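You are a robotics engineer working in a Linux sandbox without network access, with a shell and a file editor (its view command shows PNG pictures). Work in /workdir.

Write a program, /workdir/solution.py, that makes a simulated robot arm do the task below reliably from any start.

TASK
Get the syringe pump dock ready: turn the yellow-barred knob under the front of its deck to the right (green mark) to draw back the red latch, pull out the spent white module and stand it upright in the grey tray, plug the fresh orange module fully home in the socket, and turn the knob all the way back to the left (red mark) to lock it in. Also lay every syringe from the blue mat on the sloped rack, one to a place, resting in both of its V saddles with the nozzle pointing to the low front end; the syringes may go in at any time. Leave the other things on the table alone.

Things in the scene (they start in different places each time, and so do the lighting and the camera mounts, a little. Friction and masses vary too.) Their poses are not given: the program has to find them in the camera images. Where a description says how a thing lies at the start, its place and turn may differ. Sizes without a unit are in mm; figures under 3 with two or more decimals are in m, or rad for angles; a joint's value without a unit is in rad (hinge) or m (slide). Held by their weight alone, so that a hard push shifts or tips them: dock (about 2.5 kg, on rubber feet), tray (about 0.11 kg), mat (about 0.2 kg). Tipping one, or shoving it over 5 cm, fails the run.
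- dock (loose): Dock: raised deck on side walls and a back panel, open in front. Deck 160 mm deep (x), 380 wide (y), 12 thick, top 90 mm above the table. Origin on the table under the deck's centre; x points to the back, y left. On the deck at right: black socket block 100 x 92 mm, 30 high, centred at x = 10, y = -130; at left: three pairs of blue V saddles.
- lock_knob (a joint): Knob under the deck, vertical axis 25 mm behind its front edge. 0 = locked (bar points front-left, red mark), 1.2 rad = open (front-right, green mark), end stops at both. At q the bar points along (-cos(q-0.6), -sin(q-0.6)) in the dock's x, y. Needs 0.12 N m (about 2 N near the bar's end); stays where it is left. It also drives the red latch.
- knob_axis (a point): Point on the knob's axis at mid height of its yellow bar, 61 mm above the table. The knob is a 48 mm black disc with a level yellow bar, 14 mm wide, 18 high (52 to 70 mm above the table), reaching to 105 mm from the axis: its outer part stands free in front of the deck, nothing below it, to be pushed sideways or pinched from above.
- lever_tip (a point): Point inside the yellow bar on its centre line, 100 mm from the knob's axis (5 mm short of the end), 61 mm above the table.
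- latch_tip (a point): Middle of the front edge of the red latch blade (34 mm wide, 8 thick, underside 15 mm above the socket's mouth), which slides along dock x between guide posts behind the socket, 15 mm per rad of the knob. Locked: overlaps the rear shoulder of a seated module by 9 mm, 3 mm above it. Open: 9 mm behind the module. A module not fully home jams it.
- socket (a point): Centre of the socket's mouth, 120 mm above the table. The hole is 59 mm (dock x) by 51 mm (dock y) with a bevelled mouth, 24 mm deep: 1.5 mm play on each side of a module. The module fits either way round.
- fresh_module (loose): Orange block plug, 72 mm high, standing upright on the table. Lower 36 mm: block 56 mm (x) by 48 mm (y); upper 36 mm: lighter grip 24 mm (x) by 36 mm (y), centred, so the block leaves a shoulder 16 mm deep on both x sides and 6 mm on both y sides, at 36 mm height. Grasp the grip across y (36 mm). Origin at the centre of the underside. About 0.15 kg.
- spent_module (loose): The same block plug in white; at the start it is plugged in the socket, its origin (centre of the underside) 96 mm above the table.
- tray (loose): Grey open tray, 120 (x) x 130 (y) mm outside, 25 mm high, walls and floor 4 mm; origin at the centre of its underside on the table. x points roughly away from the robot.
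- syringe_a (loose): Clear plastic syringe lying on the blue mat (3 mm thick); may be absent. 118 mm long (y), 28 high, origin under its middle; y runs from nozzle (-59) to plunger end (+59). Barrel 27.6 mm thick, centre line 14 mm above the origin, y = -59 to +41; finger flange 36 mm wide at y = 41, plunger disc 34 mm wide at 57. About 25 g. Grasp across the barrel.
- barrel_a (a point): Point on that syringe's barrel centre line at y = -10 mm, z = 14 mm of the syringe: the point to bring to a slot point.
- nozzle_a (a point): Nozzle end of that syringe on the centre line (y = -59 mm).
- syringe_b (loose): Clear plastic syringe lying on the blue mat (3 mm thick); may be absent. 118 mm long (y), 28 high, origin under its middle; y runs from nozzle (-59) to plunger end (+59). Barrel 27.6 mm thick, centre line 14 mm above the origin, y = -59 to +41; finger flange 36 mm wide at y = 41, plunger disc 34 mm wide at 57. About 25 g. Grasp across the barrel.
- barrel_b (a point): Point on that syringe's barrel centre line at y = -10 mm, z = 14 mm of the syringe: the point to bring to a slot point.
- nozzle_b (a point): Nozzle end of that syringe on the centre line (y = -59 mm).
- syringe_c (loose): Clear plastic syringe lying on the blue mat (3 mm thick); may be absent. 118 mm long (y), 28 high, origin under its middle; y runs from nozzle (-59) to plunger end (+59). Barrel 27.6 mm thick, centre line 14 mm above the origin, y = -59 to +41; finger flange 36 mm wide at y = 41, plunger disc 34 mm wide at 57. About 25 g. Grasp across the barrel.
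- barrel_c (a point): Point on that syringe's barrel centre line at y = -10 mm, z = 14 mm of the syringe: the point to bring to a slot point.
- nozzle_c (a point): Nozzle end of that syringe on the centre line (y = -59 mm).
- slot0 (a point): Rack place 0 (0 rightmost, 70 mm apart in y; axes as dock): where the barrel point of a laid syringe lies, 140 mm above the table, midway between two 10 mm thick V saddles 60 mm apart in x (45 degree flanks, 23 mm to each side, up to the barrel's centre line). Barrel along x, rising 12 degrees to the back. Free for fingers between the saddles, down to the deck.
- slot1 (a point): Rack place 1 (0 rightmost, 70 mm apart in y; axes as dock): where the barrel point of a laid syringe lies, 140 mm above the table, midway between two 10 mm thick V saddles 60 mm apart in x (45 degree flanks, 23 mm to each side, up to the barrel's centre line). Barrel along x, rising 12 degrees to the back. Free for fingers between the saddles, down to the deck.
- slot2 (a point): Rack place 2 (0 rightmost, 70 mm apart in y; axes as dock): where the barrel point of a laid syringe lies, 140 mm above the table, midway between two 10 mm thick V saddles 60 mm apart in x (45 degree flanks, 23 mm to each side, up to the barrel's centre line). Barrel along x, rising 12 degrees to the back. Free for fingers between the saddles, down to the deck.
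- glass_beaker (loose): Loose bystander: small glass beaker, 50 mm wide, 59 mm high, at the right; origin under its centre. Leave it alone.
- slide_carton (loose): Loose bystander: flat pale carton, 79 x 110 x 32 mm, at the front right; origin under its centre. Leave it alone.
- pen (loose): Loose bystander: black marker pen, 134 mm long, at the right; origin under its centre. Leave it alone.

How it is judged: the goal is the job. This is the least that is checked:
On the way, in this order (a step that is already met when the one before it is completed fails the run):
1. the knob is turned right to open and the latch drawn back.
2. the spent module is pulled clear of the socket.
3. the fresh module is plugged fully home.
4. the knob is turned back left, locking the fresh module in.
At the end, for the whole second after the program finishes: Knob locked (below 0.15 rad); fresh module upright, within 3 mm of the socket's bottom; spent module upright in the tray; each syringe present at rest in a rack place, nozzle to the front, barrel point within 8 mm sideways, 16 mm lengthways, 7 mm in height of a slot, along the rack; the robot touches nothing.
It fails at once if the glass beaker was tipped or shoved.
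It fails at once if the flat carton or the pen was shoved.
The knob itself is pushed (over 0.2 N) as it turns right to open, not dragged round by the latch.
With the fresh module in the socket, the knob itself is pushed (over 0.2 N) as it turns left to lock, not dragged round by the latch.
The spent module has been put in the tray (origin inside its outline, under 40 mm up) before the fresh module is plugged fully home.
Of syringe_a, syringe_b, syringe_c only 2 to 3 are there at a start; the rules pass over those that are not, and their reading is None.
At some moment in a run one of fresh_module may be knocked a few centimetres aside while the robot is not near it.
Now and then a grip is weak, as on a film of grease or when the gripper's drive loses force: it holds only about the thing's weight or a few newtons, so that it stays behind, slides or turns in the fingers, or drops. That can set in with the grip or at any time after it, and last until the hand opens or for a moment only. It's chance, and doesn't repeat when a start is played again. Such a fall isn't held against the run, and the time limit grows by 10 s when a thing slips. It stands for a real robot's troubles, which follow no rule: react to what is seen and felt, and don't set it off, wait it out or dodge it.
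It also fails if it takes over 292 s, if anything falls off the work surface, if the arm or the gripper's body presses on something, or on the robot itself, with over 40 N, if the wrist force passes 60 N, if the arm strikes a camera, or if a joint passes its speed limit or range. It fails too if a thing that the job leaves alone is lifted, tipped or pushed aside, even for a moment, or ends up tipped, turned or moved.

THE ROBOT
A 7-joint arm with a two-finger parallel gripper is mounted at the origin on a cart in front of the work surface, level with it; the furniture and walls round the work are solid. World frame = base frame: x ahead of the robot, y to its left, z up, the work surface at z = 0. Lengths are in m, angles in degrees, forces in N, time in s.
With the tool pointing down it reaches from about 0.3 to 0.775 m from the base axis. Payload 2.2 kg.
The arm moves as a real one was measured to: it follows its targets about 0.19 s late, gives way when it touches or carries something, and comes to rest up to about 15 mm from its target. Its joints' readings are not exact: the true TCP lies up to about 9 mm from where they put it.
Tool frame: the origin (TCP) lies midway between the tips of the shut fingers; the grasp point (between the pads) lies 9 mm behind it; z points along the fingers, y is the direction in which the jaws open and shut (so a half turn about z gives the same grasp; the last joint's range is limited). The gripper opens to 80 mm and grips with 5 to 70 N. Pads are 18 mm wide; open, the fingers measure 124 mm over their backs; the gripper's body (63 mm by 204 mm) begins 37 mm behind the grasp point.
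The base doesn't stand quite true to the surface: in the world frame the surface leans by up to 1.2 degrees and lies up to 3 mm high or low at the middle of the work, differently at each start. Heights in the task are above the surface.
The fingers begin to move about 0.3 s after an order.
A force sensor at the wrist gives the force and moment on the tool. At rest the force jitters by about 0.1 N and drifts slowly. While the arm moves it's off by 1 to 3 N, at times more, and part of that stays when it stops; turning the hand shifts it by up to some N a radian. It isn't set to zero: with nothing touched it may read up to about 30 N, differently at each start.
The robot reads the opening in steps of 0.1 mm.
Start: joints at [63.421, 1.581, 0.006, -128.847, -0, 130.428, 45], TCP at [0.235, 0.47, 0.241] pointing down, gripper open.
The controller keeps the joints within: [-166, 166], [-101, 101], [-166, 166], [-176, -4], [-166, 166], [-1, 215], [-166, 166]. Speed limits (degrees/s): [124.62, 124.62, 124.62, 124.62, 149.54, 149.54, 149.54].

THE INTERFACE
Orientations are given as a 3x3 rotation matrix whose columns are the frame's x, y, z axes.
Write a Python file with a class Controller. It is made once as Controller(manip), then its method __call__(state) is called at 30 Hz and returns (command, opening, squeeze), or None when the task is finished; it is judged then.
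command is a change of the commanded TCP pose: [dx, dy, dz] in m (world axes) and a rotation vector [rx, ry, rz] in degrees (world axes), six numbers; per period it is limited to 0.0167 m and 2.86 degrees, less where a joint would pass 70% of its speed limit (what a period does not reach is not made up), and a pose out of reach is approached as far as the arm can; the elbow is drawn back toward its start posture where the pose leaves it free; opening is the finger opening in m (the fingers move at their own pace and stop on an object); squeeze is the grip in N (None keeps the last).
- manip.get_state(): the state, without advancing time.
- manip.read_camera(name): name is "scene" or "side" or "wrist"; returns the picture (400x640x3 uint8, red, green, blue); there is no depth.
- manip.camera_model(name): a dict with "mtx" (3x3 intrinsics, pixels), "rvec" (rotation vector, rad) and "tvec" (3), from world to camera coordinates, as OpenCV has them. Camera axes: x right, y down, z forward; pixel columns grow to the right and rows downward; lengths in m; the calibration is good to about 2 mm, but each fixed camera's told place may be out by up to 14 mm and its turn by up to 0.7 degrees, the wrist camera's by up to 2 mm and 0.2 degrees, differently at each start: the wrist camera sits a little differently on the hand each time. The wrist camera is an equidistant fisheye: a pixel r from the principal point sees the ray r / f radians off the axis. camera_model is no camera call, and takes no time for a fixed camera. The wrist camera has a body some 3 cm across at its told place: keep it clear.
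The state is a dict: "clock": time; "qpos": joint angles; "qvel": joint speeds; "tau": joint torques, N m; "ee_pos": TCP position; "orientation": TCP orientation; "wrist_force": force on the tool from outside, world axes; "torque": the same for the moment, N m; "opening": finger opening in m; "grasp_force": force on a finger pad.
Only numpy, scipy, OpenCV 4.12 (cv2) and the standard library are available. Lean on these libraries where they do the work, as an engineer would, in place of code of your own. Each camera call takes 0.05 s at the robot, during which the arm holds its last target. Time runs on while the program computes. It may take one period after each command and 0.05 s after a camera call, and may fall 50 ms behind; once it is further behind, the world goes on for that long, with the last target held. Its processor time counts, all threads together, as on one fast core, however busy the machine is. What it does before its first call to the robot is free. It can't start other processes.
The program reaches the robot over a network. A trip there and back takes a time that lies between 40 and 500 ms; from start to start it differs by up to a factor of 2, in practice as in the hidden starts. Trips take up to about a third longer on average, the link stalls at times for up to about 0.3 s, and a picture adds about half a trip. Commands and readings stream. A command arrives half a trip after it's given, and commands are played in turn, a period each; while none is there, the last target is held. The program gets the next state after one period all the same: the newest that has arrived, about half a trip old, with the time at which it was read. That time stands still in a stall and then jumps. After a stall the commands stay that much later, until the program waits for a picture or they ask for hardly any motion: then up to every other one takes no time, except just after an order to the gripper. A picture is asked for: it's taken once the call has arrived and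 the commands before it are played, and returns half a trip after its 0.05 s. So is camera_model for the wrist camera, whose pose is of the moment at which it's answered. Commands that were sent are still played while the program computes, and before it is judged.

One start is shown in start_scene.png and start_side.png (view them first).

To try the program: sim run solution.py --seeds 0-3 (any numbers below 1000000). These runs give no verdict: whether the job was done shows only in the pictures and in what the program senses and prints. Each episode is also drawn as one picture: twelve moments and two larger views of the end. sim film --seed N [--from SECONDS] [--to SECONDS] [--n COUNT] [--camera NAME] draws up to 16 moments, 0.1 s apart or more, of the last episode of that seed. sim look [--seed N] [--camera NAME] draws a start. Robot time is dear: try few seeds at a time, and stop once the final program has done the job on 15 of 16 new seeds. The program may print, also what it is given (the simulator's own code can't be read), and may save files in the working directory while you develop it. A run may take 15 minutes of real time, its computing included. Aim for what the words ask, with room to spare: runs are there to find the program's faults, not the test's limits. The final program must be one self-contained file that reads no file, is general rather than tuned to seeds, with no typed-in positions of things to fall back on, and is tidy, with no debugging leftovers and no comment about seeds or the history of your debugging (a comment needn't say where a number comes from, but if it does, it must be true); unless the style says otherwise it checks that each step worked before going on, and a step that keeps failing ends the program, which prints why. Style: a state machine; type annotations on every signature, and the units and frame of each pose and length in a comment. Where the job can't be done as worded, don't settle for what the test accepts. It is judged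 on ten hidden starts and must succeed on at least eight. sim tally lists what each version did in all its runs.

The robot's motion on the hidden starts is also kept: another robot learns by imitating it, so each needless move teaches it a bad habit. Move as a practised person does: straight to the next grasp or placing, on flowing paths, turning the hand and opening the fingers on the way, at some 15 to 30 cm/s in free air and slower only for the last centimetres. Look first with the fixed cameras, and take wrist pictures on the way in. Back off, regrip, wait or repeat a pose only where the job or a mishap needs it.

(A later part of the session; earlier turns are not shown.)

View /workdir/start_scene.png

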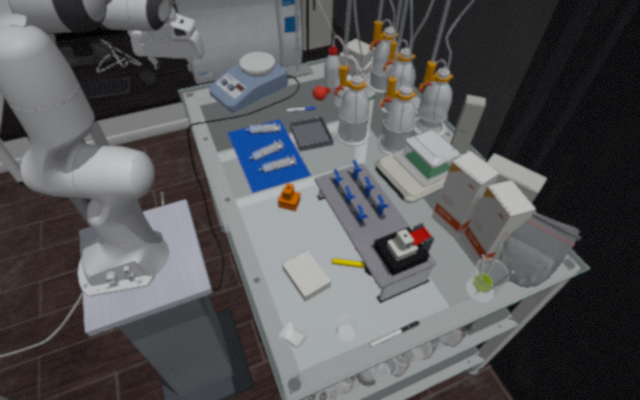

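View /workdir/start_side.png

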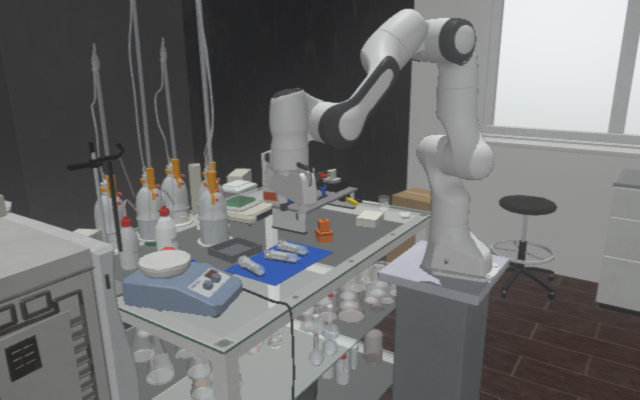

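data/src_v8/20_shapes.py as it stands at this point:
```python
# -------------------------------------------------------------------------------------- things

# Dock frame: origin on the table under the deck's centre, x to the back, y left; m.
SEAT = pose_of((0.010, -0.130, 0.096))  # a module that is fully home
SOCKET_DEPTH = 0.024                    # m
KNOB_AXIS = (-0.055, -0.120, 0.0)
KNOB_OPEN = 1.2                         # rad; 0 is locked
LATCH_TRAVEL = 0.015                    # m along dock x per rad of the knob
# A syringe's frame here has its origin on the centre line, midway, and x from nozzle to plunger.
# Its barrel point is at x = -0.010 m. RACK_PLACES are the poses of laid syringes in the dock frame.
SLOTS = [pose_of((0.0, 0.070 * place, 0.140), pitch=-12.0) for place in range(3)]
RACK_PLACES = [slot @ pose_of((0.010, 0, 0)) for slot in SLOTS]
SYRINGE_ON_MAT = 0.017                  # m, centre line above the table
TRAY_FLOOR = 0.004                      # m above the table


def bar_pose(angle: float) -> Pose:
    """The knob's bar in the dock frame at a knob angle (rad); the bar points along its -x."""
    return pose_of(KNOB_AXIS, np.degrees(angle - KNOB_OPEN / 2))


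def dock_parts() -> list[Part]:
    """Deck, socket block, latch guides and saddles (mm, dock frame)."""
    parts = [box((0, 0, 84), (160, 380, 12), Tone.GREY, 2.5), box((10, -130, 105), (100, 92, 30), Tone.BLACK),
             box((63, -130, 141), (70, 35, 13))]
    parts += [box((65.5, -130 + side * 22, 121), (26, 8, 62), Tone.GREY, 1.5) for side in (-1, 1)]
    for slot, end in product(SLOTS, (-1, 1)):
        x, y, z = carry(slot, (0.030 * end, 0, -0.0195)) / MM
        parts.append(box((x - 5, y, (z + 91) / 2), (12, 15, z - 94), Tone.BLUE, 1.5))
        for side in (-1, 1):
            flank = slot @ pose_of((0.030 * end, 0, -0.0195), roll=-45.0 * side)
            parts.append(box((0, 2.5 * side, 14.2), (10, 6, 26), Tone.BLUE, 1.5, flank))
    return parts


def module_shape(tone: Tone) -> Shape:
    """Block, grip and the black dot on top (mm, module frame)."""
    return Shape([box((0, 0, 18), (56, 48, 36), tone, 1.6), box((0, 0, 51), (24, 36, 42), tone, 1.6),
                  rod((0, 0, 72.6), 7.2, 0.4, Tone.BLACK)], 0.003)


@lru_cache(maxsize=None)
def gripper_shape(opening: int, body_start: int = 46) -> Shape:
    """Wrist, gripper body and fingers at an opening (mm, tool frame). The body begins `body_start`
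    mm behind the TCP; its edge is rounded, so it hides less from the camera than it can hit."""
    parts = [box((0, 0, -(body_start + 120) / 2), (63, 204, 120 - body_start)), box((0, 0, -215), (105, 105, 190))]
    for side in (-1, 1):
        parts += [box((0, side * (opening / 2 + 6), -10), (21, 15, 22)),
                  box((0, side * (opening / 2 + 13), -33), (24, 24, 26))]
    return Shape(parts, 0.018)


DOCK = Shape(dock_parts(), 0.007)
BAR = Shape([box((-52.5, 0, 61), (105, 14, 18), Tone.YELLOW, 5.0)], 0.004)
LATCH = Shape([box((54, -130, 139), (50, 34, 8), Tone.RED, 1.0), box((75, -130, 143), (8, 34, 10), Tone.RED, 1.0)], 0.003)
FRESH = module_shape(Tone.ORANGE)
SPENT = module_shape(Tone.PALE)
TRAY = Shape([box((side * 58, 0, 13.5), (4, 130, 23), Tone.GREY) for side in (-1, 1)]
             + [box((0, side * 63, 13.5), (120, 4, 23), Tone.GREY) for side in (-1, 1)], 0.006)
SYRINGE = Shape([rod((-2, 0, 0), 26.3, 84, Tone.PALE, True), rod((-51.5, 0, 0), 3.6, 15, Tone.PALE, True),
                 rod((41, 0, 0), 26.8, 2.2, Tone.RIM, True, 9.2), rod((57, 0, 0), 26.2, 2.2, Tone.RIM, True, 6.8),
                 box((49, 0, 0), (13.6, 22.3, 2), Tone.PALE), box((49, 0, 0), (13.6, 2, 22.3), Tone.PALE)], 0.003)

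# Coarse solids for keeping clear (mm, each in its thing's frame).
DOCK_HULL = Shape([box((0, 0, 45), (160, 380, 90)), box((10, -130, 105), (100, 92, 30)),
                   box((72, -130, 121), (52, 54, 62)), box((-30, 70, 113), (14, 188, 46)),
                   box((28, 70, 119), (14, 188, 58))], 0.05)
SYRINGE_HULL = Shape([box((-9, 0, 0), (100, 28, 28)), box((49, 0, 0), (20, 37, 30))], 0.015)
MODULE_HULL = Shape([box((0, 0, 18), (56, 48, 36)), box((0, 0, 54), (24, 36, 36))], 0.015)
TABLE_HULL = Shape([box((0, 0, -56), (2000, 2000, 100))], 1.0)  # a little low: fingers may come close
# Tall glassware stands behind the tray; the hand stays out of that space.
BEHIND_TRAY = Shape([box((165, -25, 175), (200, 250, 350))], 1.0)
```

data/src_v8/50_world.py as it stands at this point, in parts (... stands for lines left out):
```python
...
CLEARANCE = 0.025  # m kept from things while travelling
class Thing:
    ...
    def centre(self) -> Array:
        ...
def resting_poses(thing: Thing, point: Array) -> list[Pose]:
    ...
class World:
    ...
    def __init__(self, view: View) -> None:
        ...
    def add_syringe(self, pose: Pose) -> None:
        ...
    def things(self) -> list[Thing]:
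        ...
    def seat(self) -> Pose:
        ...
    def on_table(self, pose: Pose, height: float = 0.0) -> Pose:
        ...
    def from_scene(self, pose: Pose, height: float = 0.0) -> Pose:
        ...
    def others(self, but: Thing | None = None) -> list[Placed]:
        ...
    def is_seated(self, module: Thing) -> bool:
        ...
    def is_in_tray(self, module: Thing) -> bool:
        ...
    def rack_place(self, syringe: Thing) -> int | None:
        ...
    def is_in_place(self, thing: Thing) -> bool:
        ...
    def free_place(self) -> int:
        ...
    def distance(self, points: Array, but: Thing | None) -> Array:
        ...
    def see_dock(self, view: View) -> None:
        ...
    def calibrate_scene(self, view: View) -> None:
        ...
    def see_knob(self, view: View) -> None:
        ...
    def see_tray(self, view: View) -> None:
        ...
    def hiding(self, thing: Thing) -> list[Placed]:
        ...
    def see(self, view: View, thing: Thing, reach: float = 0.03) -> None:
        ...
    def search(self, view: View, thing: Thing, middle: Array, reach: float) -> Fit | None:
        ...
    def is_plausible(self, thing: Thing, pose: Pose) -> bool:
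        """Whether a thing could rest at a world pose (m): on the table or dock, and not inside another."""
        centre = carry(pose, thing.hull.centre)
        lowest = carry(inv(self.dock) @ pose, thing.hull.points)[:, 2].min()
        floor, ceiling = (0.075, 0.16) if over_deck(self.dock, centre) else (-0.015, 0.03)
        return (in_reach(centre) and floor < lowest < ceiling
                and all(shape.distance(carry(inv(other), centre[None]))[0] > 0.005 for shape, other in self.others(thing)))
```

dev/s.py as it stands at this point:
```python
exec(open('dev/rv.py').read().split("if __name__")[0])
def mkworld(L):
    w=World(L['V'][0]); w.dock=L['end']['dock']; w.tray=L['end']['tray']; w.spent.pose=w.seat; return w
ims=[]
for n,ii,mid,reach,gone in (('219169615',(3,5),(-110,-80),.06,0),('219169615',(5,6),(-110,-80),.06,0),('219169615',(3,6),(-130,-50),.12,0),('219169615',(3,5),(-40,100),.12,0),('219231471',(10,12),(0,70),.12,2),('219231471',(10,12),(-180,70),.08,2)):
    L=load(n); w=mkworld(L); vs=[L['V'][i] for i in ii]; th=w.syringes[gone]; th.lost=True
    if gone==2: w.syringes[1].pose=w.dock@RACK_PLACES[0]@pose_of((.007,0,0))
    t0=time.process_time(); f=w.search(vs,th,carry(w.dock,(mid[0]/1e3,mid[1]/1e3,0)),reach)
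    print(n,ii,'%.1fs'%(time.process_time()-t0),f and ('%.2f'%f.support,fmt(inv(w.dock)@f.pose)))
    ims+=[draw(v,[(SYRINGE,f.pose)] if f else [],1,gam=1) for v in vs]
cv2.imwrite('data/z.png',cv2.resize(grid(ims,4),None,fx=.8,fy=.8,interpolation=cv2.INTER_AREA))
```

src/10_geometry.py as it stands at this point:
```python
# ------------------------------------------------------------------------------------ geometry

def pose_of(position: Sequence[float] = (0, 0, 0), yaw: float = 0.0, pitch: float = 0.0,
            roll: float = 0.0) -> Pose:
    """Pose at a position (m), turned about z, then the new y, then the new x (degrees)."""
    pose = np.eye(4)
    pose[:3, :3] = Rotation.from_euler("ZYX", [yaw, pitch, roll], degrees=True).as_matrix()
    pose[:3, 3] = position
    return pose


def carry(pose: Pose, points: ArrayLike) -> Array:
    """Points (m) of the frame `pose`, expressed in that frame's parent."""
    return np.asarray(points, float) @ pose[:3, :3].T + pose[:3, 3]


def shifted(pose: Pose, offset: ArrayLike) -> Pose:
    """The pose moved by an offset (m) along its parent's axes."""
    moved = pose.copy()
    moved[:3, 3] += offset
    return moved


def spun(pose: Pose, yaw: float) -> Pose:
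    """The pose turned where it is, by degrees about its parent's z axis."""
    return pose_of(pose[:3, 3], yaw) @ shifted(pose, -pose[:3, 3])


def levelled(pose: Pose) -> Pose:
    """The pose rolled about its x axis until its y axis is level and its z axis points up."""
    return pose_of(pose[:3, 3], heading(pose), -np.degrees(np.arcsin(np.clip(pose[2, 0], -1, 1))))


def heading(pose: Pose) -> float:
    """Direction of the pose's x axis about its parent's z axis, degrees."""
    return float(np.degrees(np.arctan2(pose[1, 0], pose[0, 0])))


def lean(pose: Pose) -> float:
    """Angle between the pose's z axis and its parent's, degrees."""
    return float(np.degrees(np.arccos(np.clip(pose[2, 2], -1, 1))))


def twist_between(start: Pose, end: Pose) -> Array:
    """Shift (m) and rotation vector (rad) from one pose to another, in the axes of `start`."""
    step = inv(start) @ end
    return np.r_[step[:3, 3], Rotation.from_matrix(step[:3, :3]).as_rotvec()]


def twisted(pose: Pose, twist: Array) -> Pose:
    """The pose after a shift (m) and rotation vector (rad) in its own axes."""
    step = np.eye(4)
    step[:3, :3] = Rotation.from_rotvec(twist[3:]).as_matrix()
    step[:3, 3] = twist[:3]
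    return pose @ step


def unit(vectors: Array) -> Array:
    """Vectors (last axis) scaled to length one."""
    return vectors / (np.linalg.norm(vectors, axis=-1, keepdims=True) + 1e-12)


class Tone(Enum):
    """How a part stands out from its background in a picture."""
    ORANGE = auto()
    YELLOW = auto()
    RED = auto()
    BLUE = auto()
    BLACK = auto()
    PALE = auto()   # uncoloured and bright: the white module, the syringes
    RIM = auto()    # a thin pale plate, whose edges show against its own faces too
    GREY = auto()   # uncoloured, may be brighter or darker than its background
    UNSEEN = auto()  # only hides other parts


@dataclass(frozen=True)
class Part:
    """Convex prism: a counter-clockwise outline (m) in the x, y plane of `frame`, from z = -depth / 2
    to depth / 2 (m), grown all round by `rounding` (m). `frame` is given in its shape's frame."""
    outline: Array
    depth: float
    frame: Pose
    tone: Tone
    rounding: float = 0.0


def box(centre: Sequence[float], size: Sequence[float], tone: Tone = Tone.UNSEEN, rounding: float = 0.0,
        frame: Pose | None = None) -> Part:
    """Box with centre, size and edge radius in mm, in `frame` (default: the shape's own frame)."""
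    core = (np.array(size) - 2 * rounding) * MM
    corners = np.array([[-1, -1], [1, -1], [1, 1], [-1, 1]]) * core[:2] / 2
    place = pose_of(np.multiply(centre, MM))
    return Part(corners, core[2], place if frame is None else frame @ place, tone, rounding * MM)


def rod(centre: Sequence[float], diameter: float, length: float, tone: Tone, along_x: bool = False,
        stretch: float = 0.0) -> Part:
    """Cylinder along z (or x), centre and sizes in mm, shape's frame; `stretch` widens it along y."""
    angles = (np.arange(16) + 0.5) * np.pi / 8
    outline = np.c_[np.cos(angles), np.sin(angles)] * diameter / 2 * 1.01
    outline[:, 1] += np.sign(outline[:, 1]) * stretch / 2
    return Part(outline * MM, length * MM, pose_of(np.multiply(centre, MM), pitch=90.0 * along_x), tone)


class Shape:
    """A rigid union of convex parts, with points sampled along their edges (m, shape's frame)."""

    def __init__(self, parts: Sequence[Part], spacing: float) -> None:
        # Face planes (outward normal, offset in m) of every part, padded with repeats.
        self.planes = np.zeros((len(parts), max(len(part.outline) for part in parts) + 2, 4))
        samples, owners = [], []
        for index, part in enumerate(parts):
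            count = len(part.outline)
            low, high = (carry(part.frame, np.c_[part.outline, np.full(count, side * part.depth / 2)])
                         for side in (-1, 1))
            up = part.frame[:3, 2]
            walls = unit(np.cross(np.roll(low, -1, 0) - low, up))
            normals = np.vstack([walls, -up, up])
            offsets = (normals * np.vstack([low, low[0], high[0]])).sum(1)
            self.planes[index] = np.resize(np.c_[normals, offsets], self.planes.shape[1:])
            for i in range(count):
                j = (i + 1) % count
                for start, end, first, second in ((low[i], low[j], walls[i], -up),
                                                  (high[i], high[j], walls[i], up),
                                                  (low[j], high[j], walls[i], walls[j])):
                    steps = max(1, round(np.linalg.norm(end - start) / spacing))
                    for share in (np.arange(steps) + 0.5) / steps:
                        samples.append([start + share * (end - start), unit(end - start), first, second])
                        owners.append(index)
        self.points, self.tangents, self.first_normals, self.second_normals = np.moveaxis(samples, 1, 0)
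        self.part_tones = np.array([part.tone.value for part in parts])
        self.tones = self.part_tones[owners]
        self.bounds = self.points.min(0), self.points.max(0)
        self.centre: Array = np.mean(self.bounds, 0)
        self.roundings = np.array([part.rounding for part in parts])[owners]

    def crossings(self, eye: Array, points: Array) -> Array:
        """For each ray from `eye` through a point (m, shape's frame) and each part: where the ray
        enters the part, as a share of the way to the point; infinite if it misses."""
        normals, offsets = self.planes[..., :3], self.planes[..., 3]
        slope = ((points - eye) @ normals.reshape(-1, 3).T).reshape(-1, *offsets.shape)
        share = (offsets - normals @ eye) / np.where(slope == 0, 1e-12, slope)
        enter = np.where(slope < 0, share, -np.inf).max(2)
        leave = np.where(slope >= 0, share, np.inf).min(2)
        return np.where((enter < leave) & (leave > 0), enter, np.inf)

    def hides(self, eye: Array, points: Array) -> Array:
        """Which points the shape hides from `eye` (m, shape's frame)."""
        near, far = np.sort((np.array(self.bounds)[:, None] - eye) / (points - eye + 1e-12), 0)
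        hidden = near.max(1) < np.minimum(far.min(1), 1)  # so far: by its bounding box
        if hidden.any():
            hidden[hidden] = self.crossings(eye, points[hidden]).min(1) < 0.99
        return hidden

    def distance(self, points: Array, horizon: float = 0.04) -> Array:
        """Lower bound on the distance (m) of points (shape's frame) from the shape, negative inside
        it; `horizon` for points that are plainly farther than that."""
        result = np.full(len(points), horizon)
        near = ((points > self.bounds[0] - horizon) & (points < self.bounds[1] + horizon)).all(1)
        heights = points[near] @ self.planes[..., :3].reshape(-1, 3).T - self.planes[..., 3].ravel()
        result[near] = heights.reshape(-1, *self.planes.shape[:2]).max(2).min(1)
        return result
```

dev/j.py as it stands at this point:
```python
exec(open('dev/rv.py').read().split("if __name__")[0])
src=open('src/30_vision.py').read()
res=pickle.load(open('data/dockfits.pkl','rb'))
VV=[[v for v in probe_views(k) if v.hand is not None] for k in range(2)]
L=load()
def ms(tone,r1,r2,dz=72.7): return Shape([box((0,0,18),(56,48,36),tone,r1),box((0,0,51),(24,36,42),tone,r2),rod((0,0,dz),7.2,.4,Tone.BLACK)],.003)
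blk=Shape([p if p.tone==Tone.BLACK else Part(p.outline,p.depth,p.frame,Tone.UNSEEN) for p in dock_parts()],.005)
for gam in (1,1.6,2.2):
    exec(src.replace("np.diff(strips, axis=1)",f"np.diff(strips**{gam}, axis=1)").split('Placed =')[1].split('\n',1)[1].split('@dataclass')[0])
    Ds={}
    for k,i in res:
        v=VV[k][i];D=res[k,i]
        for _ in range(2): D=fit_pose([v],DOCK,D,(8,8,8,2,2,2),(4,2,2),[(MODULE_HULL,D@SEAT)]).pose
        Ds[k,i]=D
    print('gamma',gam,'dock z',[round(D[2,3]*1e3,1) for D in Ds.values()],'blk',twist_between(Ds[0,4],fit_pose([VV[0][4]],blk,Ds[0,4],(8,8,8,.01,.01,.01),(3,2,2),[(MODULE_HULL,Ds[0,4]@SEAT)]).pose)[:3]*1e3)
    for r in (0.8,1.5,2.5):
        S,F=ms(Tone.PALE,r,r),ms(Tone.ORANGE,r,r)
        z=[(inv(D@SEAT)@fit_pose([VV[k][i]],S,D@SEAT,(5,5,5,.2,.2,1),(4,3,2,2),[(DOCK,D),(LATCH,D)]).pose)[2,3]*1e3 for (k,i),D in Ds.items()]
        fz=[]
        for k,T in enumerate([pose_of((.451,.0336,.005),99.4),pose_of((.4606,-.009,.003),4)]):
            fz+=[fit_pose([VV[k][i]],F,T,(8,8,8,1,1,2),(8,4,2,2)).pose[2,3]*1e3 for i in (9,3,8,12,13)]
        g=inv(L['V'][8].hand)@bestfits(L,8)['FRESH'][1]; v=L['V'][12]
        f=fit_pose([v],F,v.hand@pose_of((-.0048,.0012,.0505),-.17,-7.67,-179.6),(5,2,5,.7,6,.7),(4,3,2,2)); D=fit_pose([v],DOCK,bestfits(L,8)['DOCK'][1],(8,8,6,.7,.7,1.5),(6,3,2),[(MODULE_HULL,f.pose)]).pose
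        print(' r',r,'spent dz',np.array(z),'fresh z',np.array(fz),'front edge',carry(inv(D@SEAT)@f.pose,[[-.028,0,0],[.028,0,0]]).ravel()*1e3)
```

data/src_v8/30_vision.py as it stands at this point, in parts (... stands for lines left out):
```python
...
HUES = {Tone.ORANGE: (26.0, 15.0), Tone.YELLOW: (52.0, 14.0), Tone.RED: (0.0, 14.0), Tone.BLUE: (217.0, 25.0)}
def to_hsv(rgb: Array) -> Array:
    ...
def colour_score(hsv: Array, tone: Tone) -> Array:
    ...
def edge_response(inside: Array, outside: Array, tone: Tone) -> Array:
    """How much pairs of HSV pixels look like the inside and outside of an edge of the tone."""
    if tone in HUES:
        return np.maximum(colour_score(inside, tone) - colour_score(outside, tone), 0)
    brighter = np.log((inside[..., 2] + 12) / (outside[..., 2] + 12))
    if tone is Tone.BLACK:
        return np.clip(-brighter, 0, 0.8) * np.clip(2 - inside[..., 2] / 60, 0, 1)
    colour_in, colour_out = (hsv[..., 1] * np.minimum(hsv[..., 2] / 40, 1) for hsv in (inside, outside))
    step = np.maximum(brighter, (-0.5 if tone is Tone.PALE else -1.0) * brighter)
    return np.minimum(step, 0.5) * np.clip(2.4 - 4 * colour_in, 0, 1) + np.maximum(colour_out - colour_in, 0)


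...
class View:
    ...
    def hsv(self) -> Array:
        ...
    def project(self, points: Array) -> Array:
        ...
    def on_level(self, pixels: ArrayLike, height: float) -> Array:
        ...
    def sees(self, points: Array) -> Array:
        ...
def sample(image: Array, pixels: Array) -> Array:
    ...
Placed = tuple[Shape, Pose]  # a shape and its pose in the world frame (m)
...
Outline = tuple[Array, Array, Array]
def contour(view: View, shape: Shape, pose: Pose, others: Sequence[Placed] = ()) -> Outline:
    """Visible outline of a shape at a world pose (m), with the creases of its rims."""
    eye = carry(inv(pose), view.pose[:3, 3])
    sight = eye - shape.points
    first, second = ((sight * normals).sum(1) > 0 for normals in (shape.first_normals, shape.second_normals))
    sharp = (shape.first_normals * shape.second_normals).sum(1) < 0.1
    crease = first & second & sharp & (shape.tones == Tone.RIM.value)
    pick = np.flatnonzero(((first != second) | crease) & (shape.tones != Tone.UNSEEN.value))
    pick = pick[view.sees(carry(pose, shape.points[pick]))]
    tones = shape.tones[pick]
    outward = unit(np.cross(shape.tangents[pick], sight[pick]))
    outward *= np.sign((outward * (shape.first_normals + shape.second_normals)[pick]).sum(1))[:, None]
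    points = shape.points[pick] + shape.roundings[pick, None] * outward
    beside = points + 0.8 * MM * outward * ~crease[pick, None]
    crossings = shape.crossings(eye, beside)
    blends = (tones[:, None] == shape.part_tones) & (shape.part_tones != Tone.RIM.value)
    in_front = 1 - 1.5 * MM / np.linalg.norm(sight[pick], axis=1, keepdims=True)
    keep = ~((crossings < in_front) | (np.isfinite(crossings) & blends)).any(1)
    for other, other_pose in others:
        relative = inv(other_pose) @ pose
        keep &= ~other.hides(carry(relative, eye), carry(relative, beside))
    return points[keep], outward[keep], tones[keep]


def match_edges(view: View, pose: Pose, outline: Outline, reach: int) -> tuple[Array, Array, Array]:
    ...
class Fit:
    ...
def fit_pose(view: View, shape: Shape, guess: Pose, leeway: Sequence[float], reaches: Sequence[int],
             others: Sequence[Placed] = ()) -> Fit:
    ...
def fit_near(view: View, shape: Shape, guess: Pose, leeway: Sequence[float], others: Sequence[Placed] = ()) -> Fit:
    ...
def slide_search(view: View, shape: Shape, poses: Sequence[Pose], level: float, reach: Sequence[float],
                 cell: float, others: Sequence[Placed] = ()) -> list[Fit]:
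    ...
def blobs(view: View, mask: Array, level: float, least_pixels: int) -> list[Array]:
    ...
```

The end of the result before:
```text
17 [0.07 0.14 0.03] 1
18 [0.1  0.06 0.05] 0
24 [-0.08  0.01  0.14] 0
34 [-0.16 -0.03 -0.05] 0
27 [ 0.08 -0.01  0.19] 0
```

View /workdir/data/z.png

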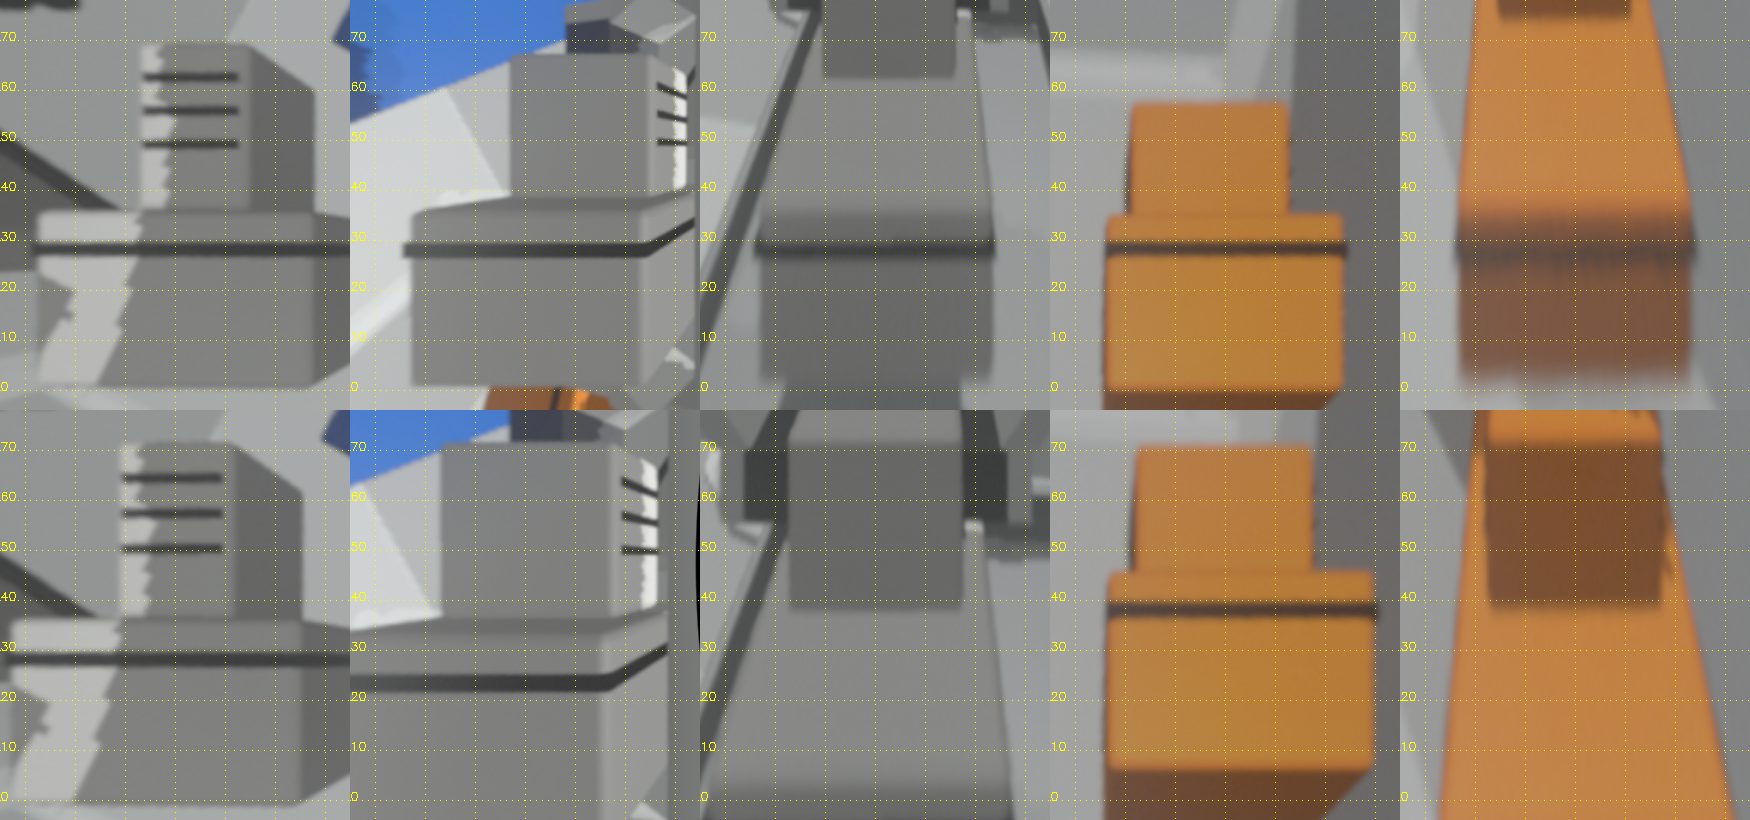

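```bash
cd /workdir && python3 - <<'E'
exec(open('dev/edit.py').read())
sub('src/20_shapes.py',[
(("def module_shape","@lru_cache"),'''def module_shape(tone: Tone) -> Shape:
    """Block, grip and the black dot on top (mm, module frame). The white module hardly stands out
    from the table, so it also gets the black band round its block and the grooves in its grip."""
    parts = [box((0, 0, 18), (56, 48, 36), tone, 1.6), box((0, 0, 51), (24, 36, 42), tone, 1.6),
             rod((0, 0, 72.6), 7.2, 0.4, Tone.BLACK)]
    for side in (-1, 1) if tone is Tone.PALE else ():
        parts += [box((28.2 * side, 0, 28.2), (0.3, 46, 2.5), Tone.BLACK), box((0, 24.2 * side, 28.2), (54, 0.3, 2.5), Tone.BLACK)]
        parts += [box((0, 18.2 * side, height), (20, 0.3, 1.7), Tone.BLACK) for height in (50.3, 57.3, 64.3)]
    return Shape(parts, 0.003)


''')])
sub('src/50_world.py',[
(("        centre = carry(pose, thing.hull.centre)\n        lowest",None),'''        centre, points = carry(pose, thing.hull.centre), carry(inv(self.dock) @ pose, thing.hull.points)
        on_table = -0.015 < points[:, 2].min() < 0.03 and not over_deck(self.dock, centre, -0.035)
        on_dock = 0.075 < points[:, 2].min() < 0.15 and over_deck(self.dock, centre)
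        through_deck = (DECK.distance(points) < -0.002).sum() > 2 and not on_dock
        return (in_reach(centre) and (on_table or on_dock) and not through_deck
                and all(shape.distance(carry(inv(other), centre[None]))[0] > 0.005 for shape, other in self.others(thing)))
''')])
E
cat > dev/s2.py <<'E'
exec(open('dev/rv.py').read().split("if __name__")[0])
def mkworld(L,vi):
    w=World(L['V'][0]); w.dock=bestfits(L,vi)['DOCK'][1]; w.tray=L['end']['tray']; w.spent.pose=w.seat; return w
ims=[]
for n,ii,mid,reach in (('221756875',(4,5),(0,60),.12),('221756875',(7,8),(0,0),.07),('222026063',(4,5),(-20,300),.12),('222026063',(7,8),(-110,190),.07),('221756875',(7,8),(-130,150),.07)):
    L=load(n); w=mkworld(L,3); vs=[L['V'][i] for i in ii]; th=w.spent; th.lost=True
    t0=time.process_time(); f=w.search(vs,th,carry(w.dock,(mid[0]/1e3,mid[1]/1e3,0)),reach)
    print(n,ii,'%.1fs'%(time.process_time()-t0),f and ('%.2f'%f.support,fmt(inv(w.dock)@f.pose)))
    ims+=[draw(v,[(SPENT,f.pose)] if f else [],1,gam=1) for v in vs]
L=load('222026063'); w=mkworld(L,3)
for i in (9,12,16,13):
    w.spent.pose=bestfits(L,14)['SPENT'][1]; w.spent.dropped=True
    f=fit_near([L['V'][i]],SPENT,w.spent.pose,LOOSE_LEEWAY,w.hiding(w.spent)); print(i,'%.2f'%f.support,fmt(f.pose)); ims.append(draw(L['V'][i],[(SPENT,f.pose)],1,gam=1))
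for n in ('222026063','221756875','218619766','221086592','221607664'):
    L=load(n)
    for i,v in enumerate(L['V']):
        b=bestfits(L,i).get('SPENT')
        if b and b[2]>.6 and v.hand is not None and v.hand[2,3]<.23:
            o=[(DOCK,bestfits(L,i)['DOCK'][1])] if 'DOCK' in bestfits(L,i) else []
            f=fit_pose([v],SPENT,b[1],(3,3,3,2,2,2),(4,2,2),o); print(n,i,'%.2f -> %.2f'%(b[2],f.support),np.round(twist_between(b[1],f.pose)*[1e3,1e3,1e3,57,57,57],1))
cv2.imwrite('data/z.png',cv2.resize(grid(ims,4),None,fx=.8,fy=.8,interpolation=cv2.INTER_AREA))
E
OMP_NUM_THREADS=1 python3 dev/s2.py
```

View /workdir/data/z.png

```text
221756875 (4, 5) 6.6s None
221756875 (7, 8) 6.0s None
222026063 (4, 5) 7.2s ('0.69', '[-114.1   190.19   23.83] [146.88  -0.92  88.87]')
222026063 (7, 8) 6.3s ('0.62', '[-113.11  190.22   22.9 ] [146.56   0.21  90.36]')
221756875 (7, 8) 5.4s None
9 0.35 [516.4   25.6   14.79] [151.93   0.21  82.24]
12 0.34 [514.96  23.72  13.14] [151.69   0.79  81.99]
16 0.36 [515.09  21.01  13.15] [152.67   1.09  82.61]
13 0.92 [515.05  23.92  25.16] [151.97   0.44  90.51]
222026063 3 0.90 -> 0.52 [-1.1 -0.2 -0.3 -0.   0.8  0.2]
222026063 9 0.61 -> 0.32 [ 1.   0.   0.4  0.  -0.2 -0.3]
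222026063 12 0.67 -> 0.36 [ 0.  -0.   0.  -0.  -0.2 -0.1]
222026063 17 0.94 -> 0.90 [-0.1  0.1  0.  -0.   0.   0.5]
222026063 18 0.91 -> 0.89 [-0.1 -0.1 -0.  -0.3  0.3  0.2]
222026063 19 0.86 -> 0.85 [-0.2 -0.2 -0.  -0.4  0.4  0.1]
222026063 20 0.70 -> 0.39 [-0.   0.2  0.8 -0.5 -0.1  0.2]
222026063 21 0.63 -> 0.20 [-0.   0.   0.1  0.   0.   0. ]
222026063 22 0.72 -> 0.47 [-0.6  0.5  0.2  0.4  0.4 -0.4]
222026063 23 0.71 -> 0.52 [-0.1  0.   1.   0.  -0.4  0. ]
222026063 24 0.83 -> 0.67 [-0.   0.   0.   0.1  0.   0.1]
222026063 25 0.81 -> 0.60 [-0.3 -0.1  0.8 -0.3 -0.5 -0. ]
221756875 3 0.91 -> 0.54 [-1.2 -0.2  0.   0.   1.   0.1]
218619766 3 0.91 -> 0.50 [-0.7 -0.3  0.3 -0.1  0.8  0.3]
218619766 4 0.86 -> 0.74 [ 0.   0.   0.2  0.   0.2 -0.1]
218619766 5 0.82 -> 0.67 [ 0.1 -0.3  0.9 -0.   0.7  0.2]
221086592 3 0.85 -> 0.62 [-0.9 -0.2  1.   0.2  1.3 -0. ]
221086592 4 0.92 -> 0.70 [ 0.  -0.1  0.3  0.   0.5  0.1]
221086592 5 0.91 -> 0.71 [ 0.1 -0.2  0.5  0.   0.5  0.3]
221607664 3 0.83 -> 0.48 [-0.8 -0.1  0.4  0.1  1.   0.1]
221607664 4 0.89 -> 0.70 [ 0.1 -0.2  0.2 -0.2  0.2  0.3]
221607664 5 0.87 -> 0.68 [ 0.1 -0.2  0.6  0.1  0.5  0.2]
```

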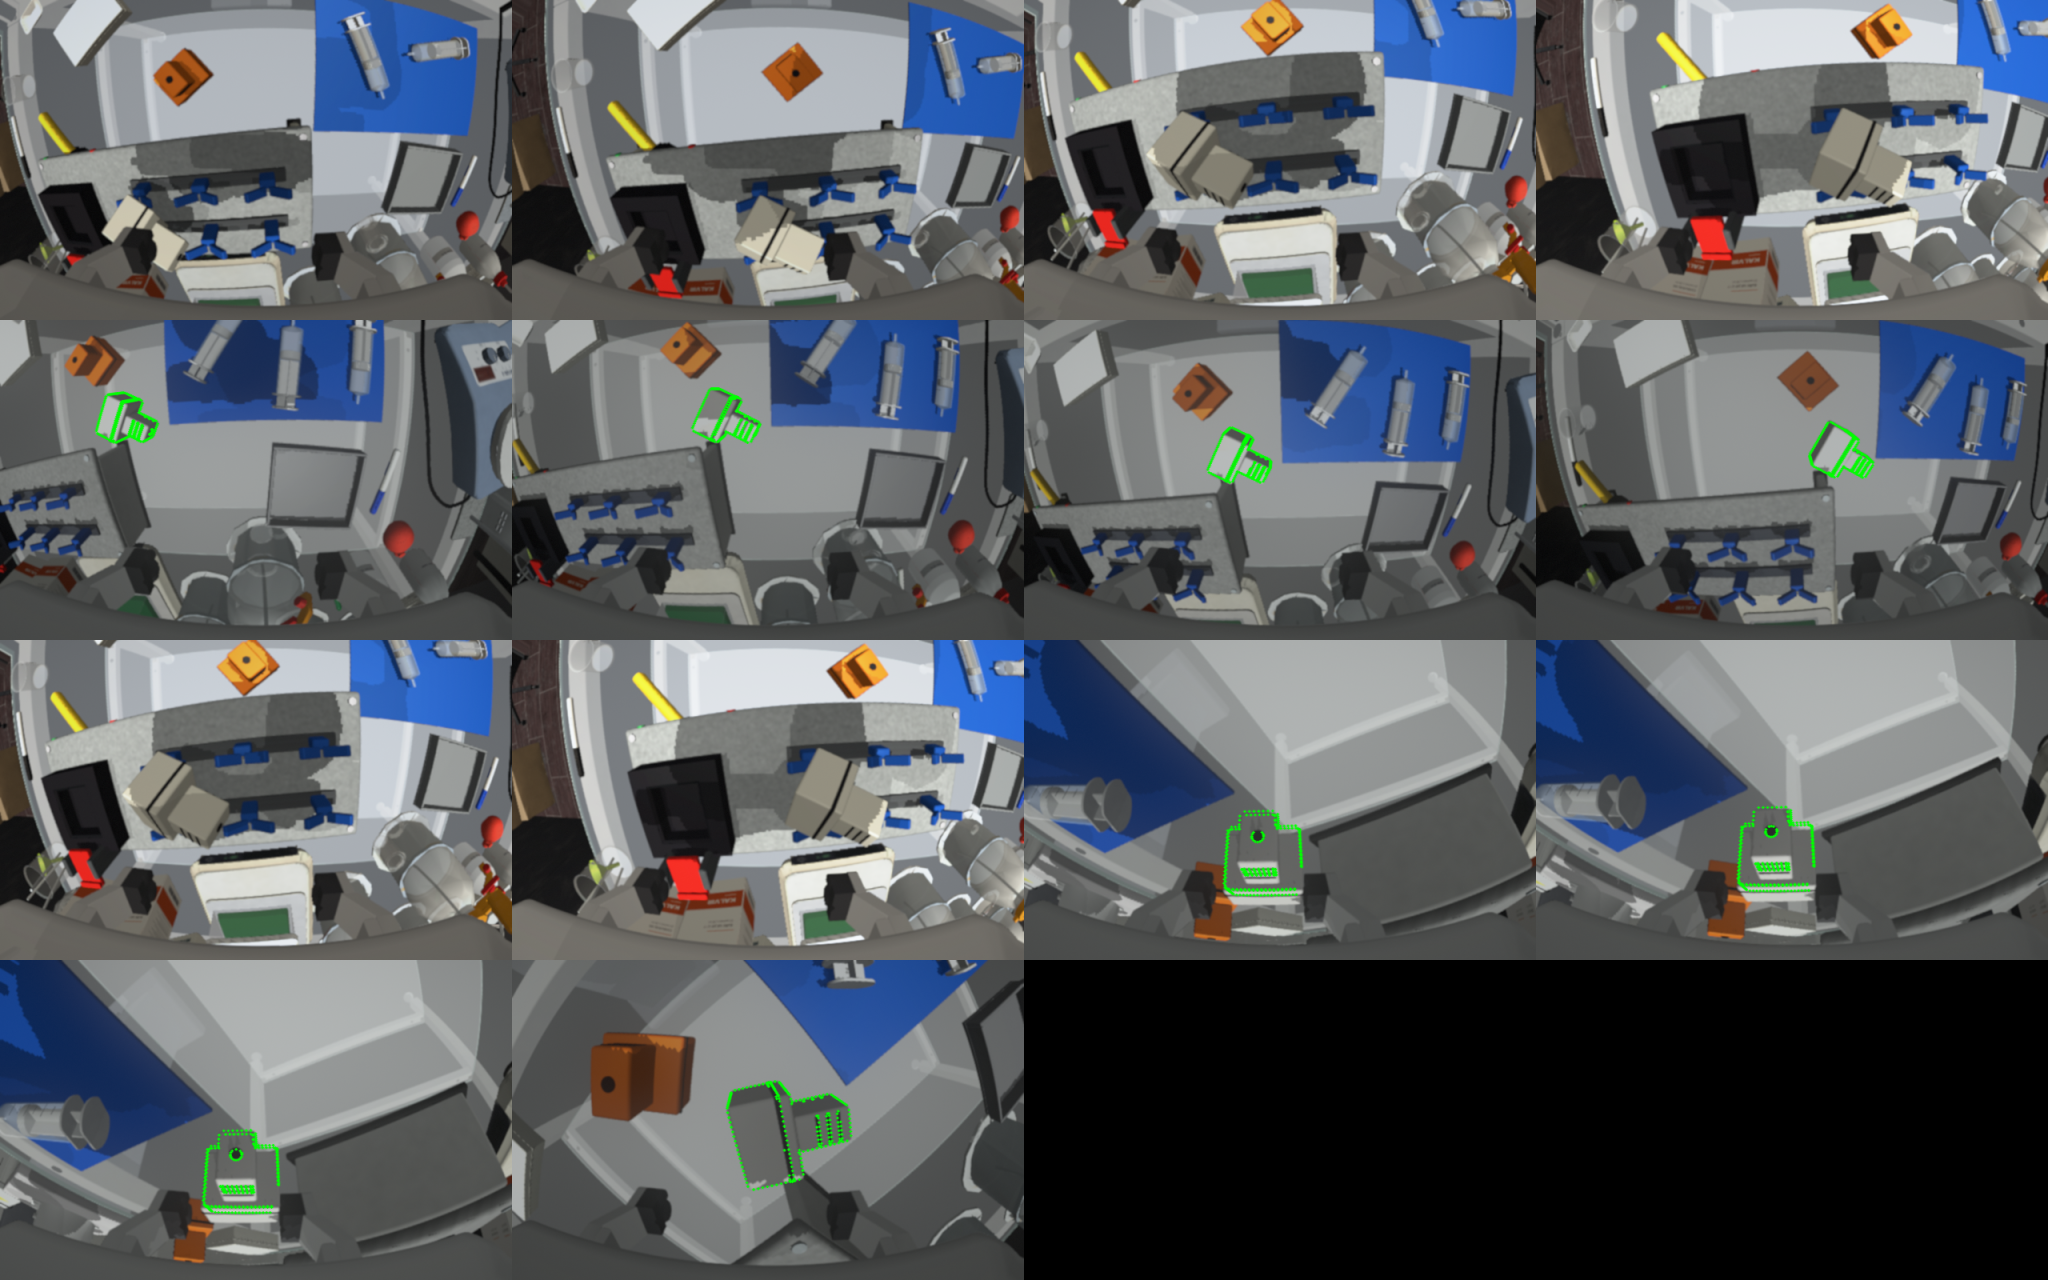

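```bash
cd /workdir && python3 - <<'E'
exec(open('dev/edit.py').read())
sub('src/10_geometry.py',[("    BLACK = auto()\n","    BLACK = auto()\n    STRIPE = auto()  # a narrow black line across the z axis, which shows only when it faces the camera\n")])
sub('src/20_shapes.py',[("2.5), Tone.BLACK), box((0, 24.2 * side, 28.2), (54, 0.3, 2.5), Tone.BLACK)]","2.5), Tone.STRIPE),\n                  box((0, 24.2 * side, 28.2), (54, 0.3, 2.5), Tone.STRIPE)]"),("1.7), Tone.BLACK)","1.7), Tone.STRIPE)")])
sub('src/30_vision.py',[("    if tone is Tone.BLACK:\n        return np.clip(-brighter, 0, 0.8) * np.clip(2 - inside[..., 2] / 60, 0, 1)\n",
"    if tone is Tone.BLACK:\n        return np.clip(-brighter, 0, 0.8) * np.clip(2 - inside[..., 2] / 60, 0, 1)\n    if tone is Tone.STRIPE:\n        return np.clip(-brighter - 0.06, 0, 0.8)\n"),
("""    pick = np.flatnonzero(((first != second) | crease) & (shape.tones != Tone.UNSEEN.value))
""","""    grazing = np.abs(np.cross(shape.tangents, unit(sight))[:, 2]) < 0.65
    unseen = (shape.tones == Tone.UNSEEN.value) | ((shape.tones == Tone.STRIPE.value) & grazing)
    pick = np.flatnonzero(((first != second) | crease) & ~unseen)
"""),
("& (shape.part_tones != Tone.RIM.value)","& ~np.isin(shape.part_tones, (Tone.RIM.value, Tone.STRIPE.value))")])
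E
OMP_NUM_THREADS=1 python3 dev/s2.py; OMP_NUM_THREADS=1 python3 - <<'E'
exec(open('/workdir/dev/s2.py').read().split("ims=[]")[0])
L=load('221756875'); w=mkworld(L,3); vs=[L['V'][7],L['V'][8]]; res=[]
c=vs[0].on_level([[220,200]],.15)[0]; print(carry(inv(w.dock),c))
for yaw in (45,60,75):
  for p in (70,90,110):
    for spin in (-30,0,30,60,90):
      for z in (.135,.155,.17):
        cc=vs[0].on_level([[220,200]],z)[0]
        f=fit_pose(vs,SPENT,pose_of(cc,yaw,p)@pose_of(yaw=spin)@pose_of((0,0,-.034)),LOOSE_LEEWAY,(14,8,5,3,2),[(DOCK,w.dock)]); res.append((f.support,yaw,p,spin,z,f.pose))
res.sort(key=lambda r:-r[0])
for r in res[:8]: P=inv(w.dock)@r[-1]; print(np.round(r[:5],2),fmt(P),'centre',carry(P,MODULE_HULL.centre)*1e3,'lean',lean(P),'low',carry(P,MODULE_HULL.points)[:,2].min(),'up in module',P[2,:3])
E
```

```text
221756875 (4, 5) 4.7s None
221756875 (7, 8) 4.2s None
222026063 (4, 5) 0.9s ('0.84', '[-114.09  190.42   24.23] [146.72  -0.59  89.21]')
222026063 (7, 8) 0.9s ('0.75', '[-112.95  190.29   22.93] [146.26   1.43  90.29]')
221756875 (7, 8) 3.9s ('0.51', '[-103.65  131.39   73.65] [  89.51   -7.31 -178.71]')
9 0.50 [516.01  25.17  14.53] [151.81   0.09  82.32]
12 0.49 [513.82  20.75  12.05] [152.13   0.82  82.64]
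16 0.57 [513.71  19.43  12.54] [152.35   1.02  83.34]
13 0.97 [515.11  23.88  24.96] [152.1    0.63  90.22]
222026063 3 0.90 -> 0.92 [-1.7  0.2 -1.1  0.2  0.9 -0.1]
222026063 9 0.61 -> 0.51 [ 1.3 -0.3  1.1 -0.1 -0.3  0.3]
222026063 12 0.67 -> 0.64 [ 0.1 -0.   0.  -0.  -0.2 -0.1]
222026063 17 0.94 -> 0.96 [ 0.   0.1  0.  -0.   0.  -0.1]
222026063 18 0.91 -> 0.92 [-0.1 -0.1 -0.  -0.1  0.1 -0.1]
222026063 19 0.86 -> 0.86 [-0.1 -0.1 -0.  -0.2  0.2 -0.2]
222026063 20 0.70 -> 0.69 [ 0.1 -0.  -0.2  0.2 -0.1  0.1]
222026063 21 0.63 -> 0.63 [-0.   0.   0.2  0.   0.  -0. ]
222026063 22 0.72 -> 0.76 [-0.3  0.1  0.   0.1  0.3  0.1]
222026063 23 0.71 -> 0.72 [ 0.  -0.  -0.1 -0.   0.  -0. ]
222026063 24 0.83 -> 0.83 [-0.  0.  0.  0. -0.  0.]
222026063 25 0.81 -> 0.78 [ 0.   0.  -0.   0.  -0.1  0. ]
221756875 3 0.91 -> 0.86 [-2.   0.1 -1.   0.2  1.2 -0.1]
218619766 3 0.91 -> 0.88 [-0.8  0.2  0.   0.3  0.7 -0.1]
218619766 4 0.86 -> 0.86 [-0.   0.   0.   0.   0.1 -0. ]
218619766 5 0.82 -> 0.79 [-0.1  0.   0.1  0.1  0.3 -0.1]
221086592 3 0.85 -> 0.90 [-1.5  0.3  0.8  0.5  1.7 -0.3]
221086592 4 0.92 -> 0.91 [-0. -0. -0. -0.  0.  0.]
221086592 5 0.91 -> 0.86 [ 0. -0. -0. -0. -0.  0.]
221607664 3 0.83 -> 0.89 [-1.5  0.3 -0.2  0.4  1.2 -0.2]
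221607664 4 0.89 -> 0.89 [ 0.  -0.1  0.  -0.   0.   0.1]
221607664 5 0.87 -> 0.83 [-0.  0. -0.  0. -0. -0.]
[-0.    0.01  0.15]
[  0.74  75.    90.   -30.     0.16] [-11.28 -13.24 137.62] [-10.61  39.42 -66.75] centre [  3.68  17.61 148.6 ] lean 72.24478212197539 low 0.10554954727720661 up in module [-0.63 -0.71  0.3 ]
[  0.73  60.    70.   -30.     0.16] [-11.18 -13.27 137.7 ] [-10.74  39.04 -66.71] centre [  3.79  17.55 148.75] lean 72.11904306742109 low 0.10570526708152184 up in module [-0.63 -0.71  0.31]
[  0.71  60.    90.   -30.     0.14] [-11.47 -12.9  137.01] [ -9.35  41.27 -65.46] centre [  3.58  17.81 148.25] lean 71.81187937655918 low 0.10494513767402758 up in module [-0.66 -0.68  0.31]
[  0.7   75.    70.   -30.     0.16] [-10.99 -13.36 137.83] [-10.96  38.4  -66.92] centre [  3.91  17.49 148.89] lean 72.10657999654957 low 0.10590317322644083 up in module [-0.62 -0.72  0.31]
[  0.69  45.    70.   -30.     0.16] [-11.73 -12.33 136.57] [ -8.31  42.23 -63.88] centre [  3.49  18.12 148.31] lean 70.97437247881903 low 0.10473235052781876 up in module [-0.67 -0.66  0.33]
[  0.5   60.    90.   -30.     0.16] [-13.08 -14.28 141.23] [-14.35  40.73 -71.29] centre [  2.68  16.89 149.98] lean 75.93273970788992 low 0.10792311921820184 up in module [-0.65 -0.72  0.24]
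[  0.46  75.    90.   -30.     0.14] [-15.02 -13.78 135.71] [-12.81  49.17 -67.26] centre [  2.61  16.26 144.81] lean 75.36108525945215 low 0.10232586263242563 up in module [-0.76 -0.6   0.25]
[  0.42  60.    70.   -30.     0.14] [-15.26 -14.13 135.98] [-14.51  49.25 -68.88] centre [  2.66  15.92 144.45] lean 76.39776329674548 low 0.10227113690949993 up in module [-0.76 -0.61  0.24]
```

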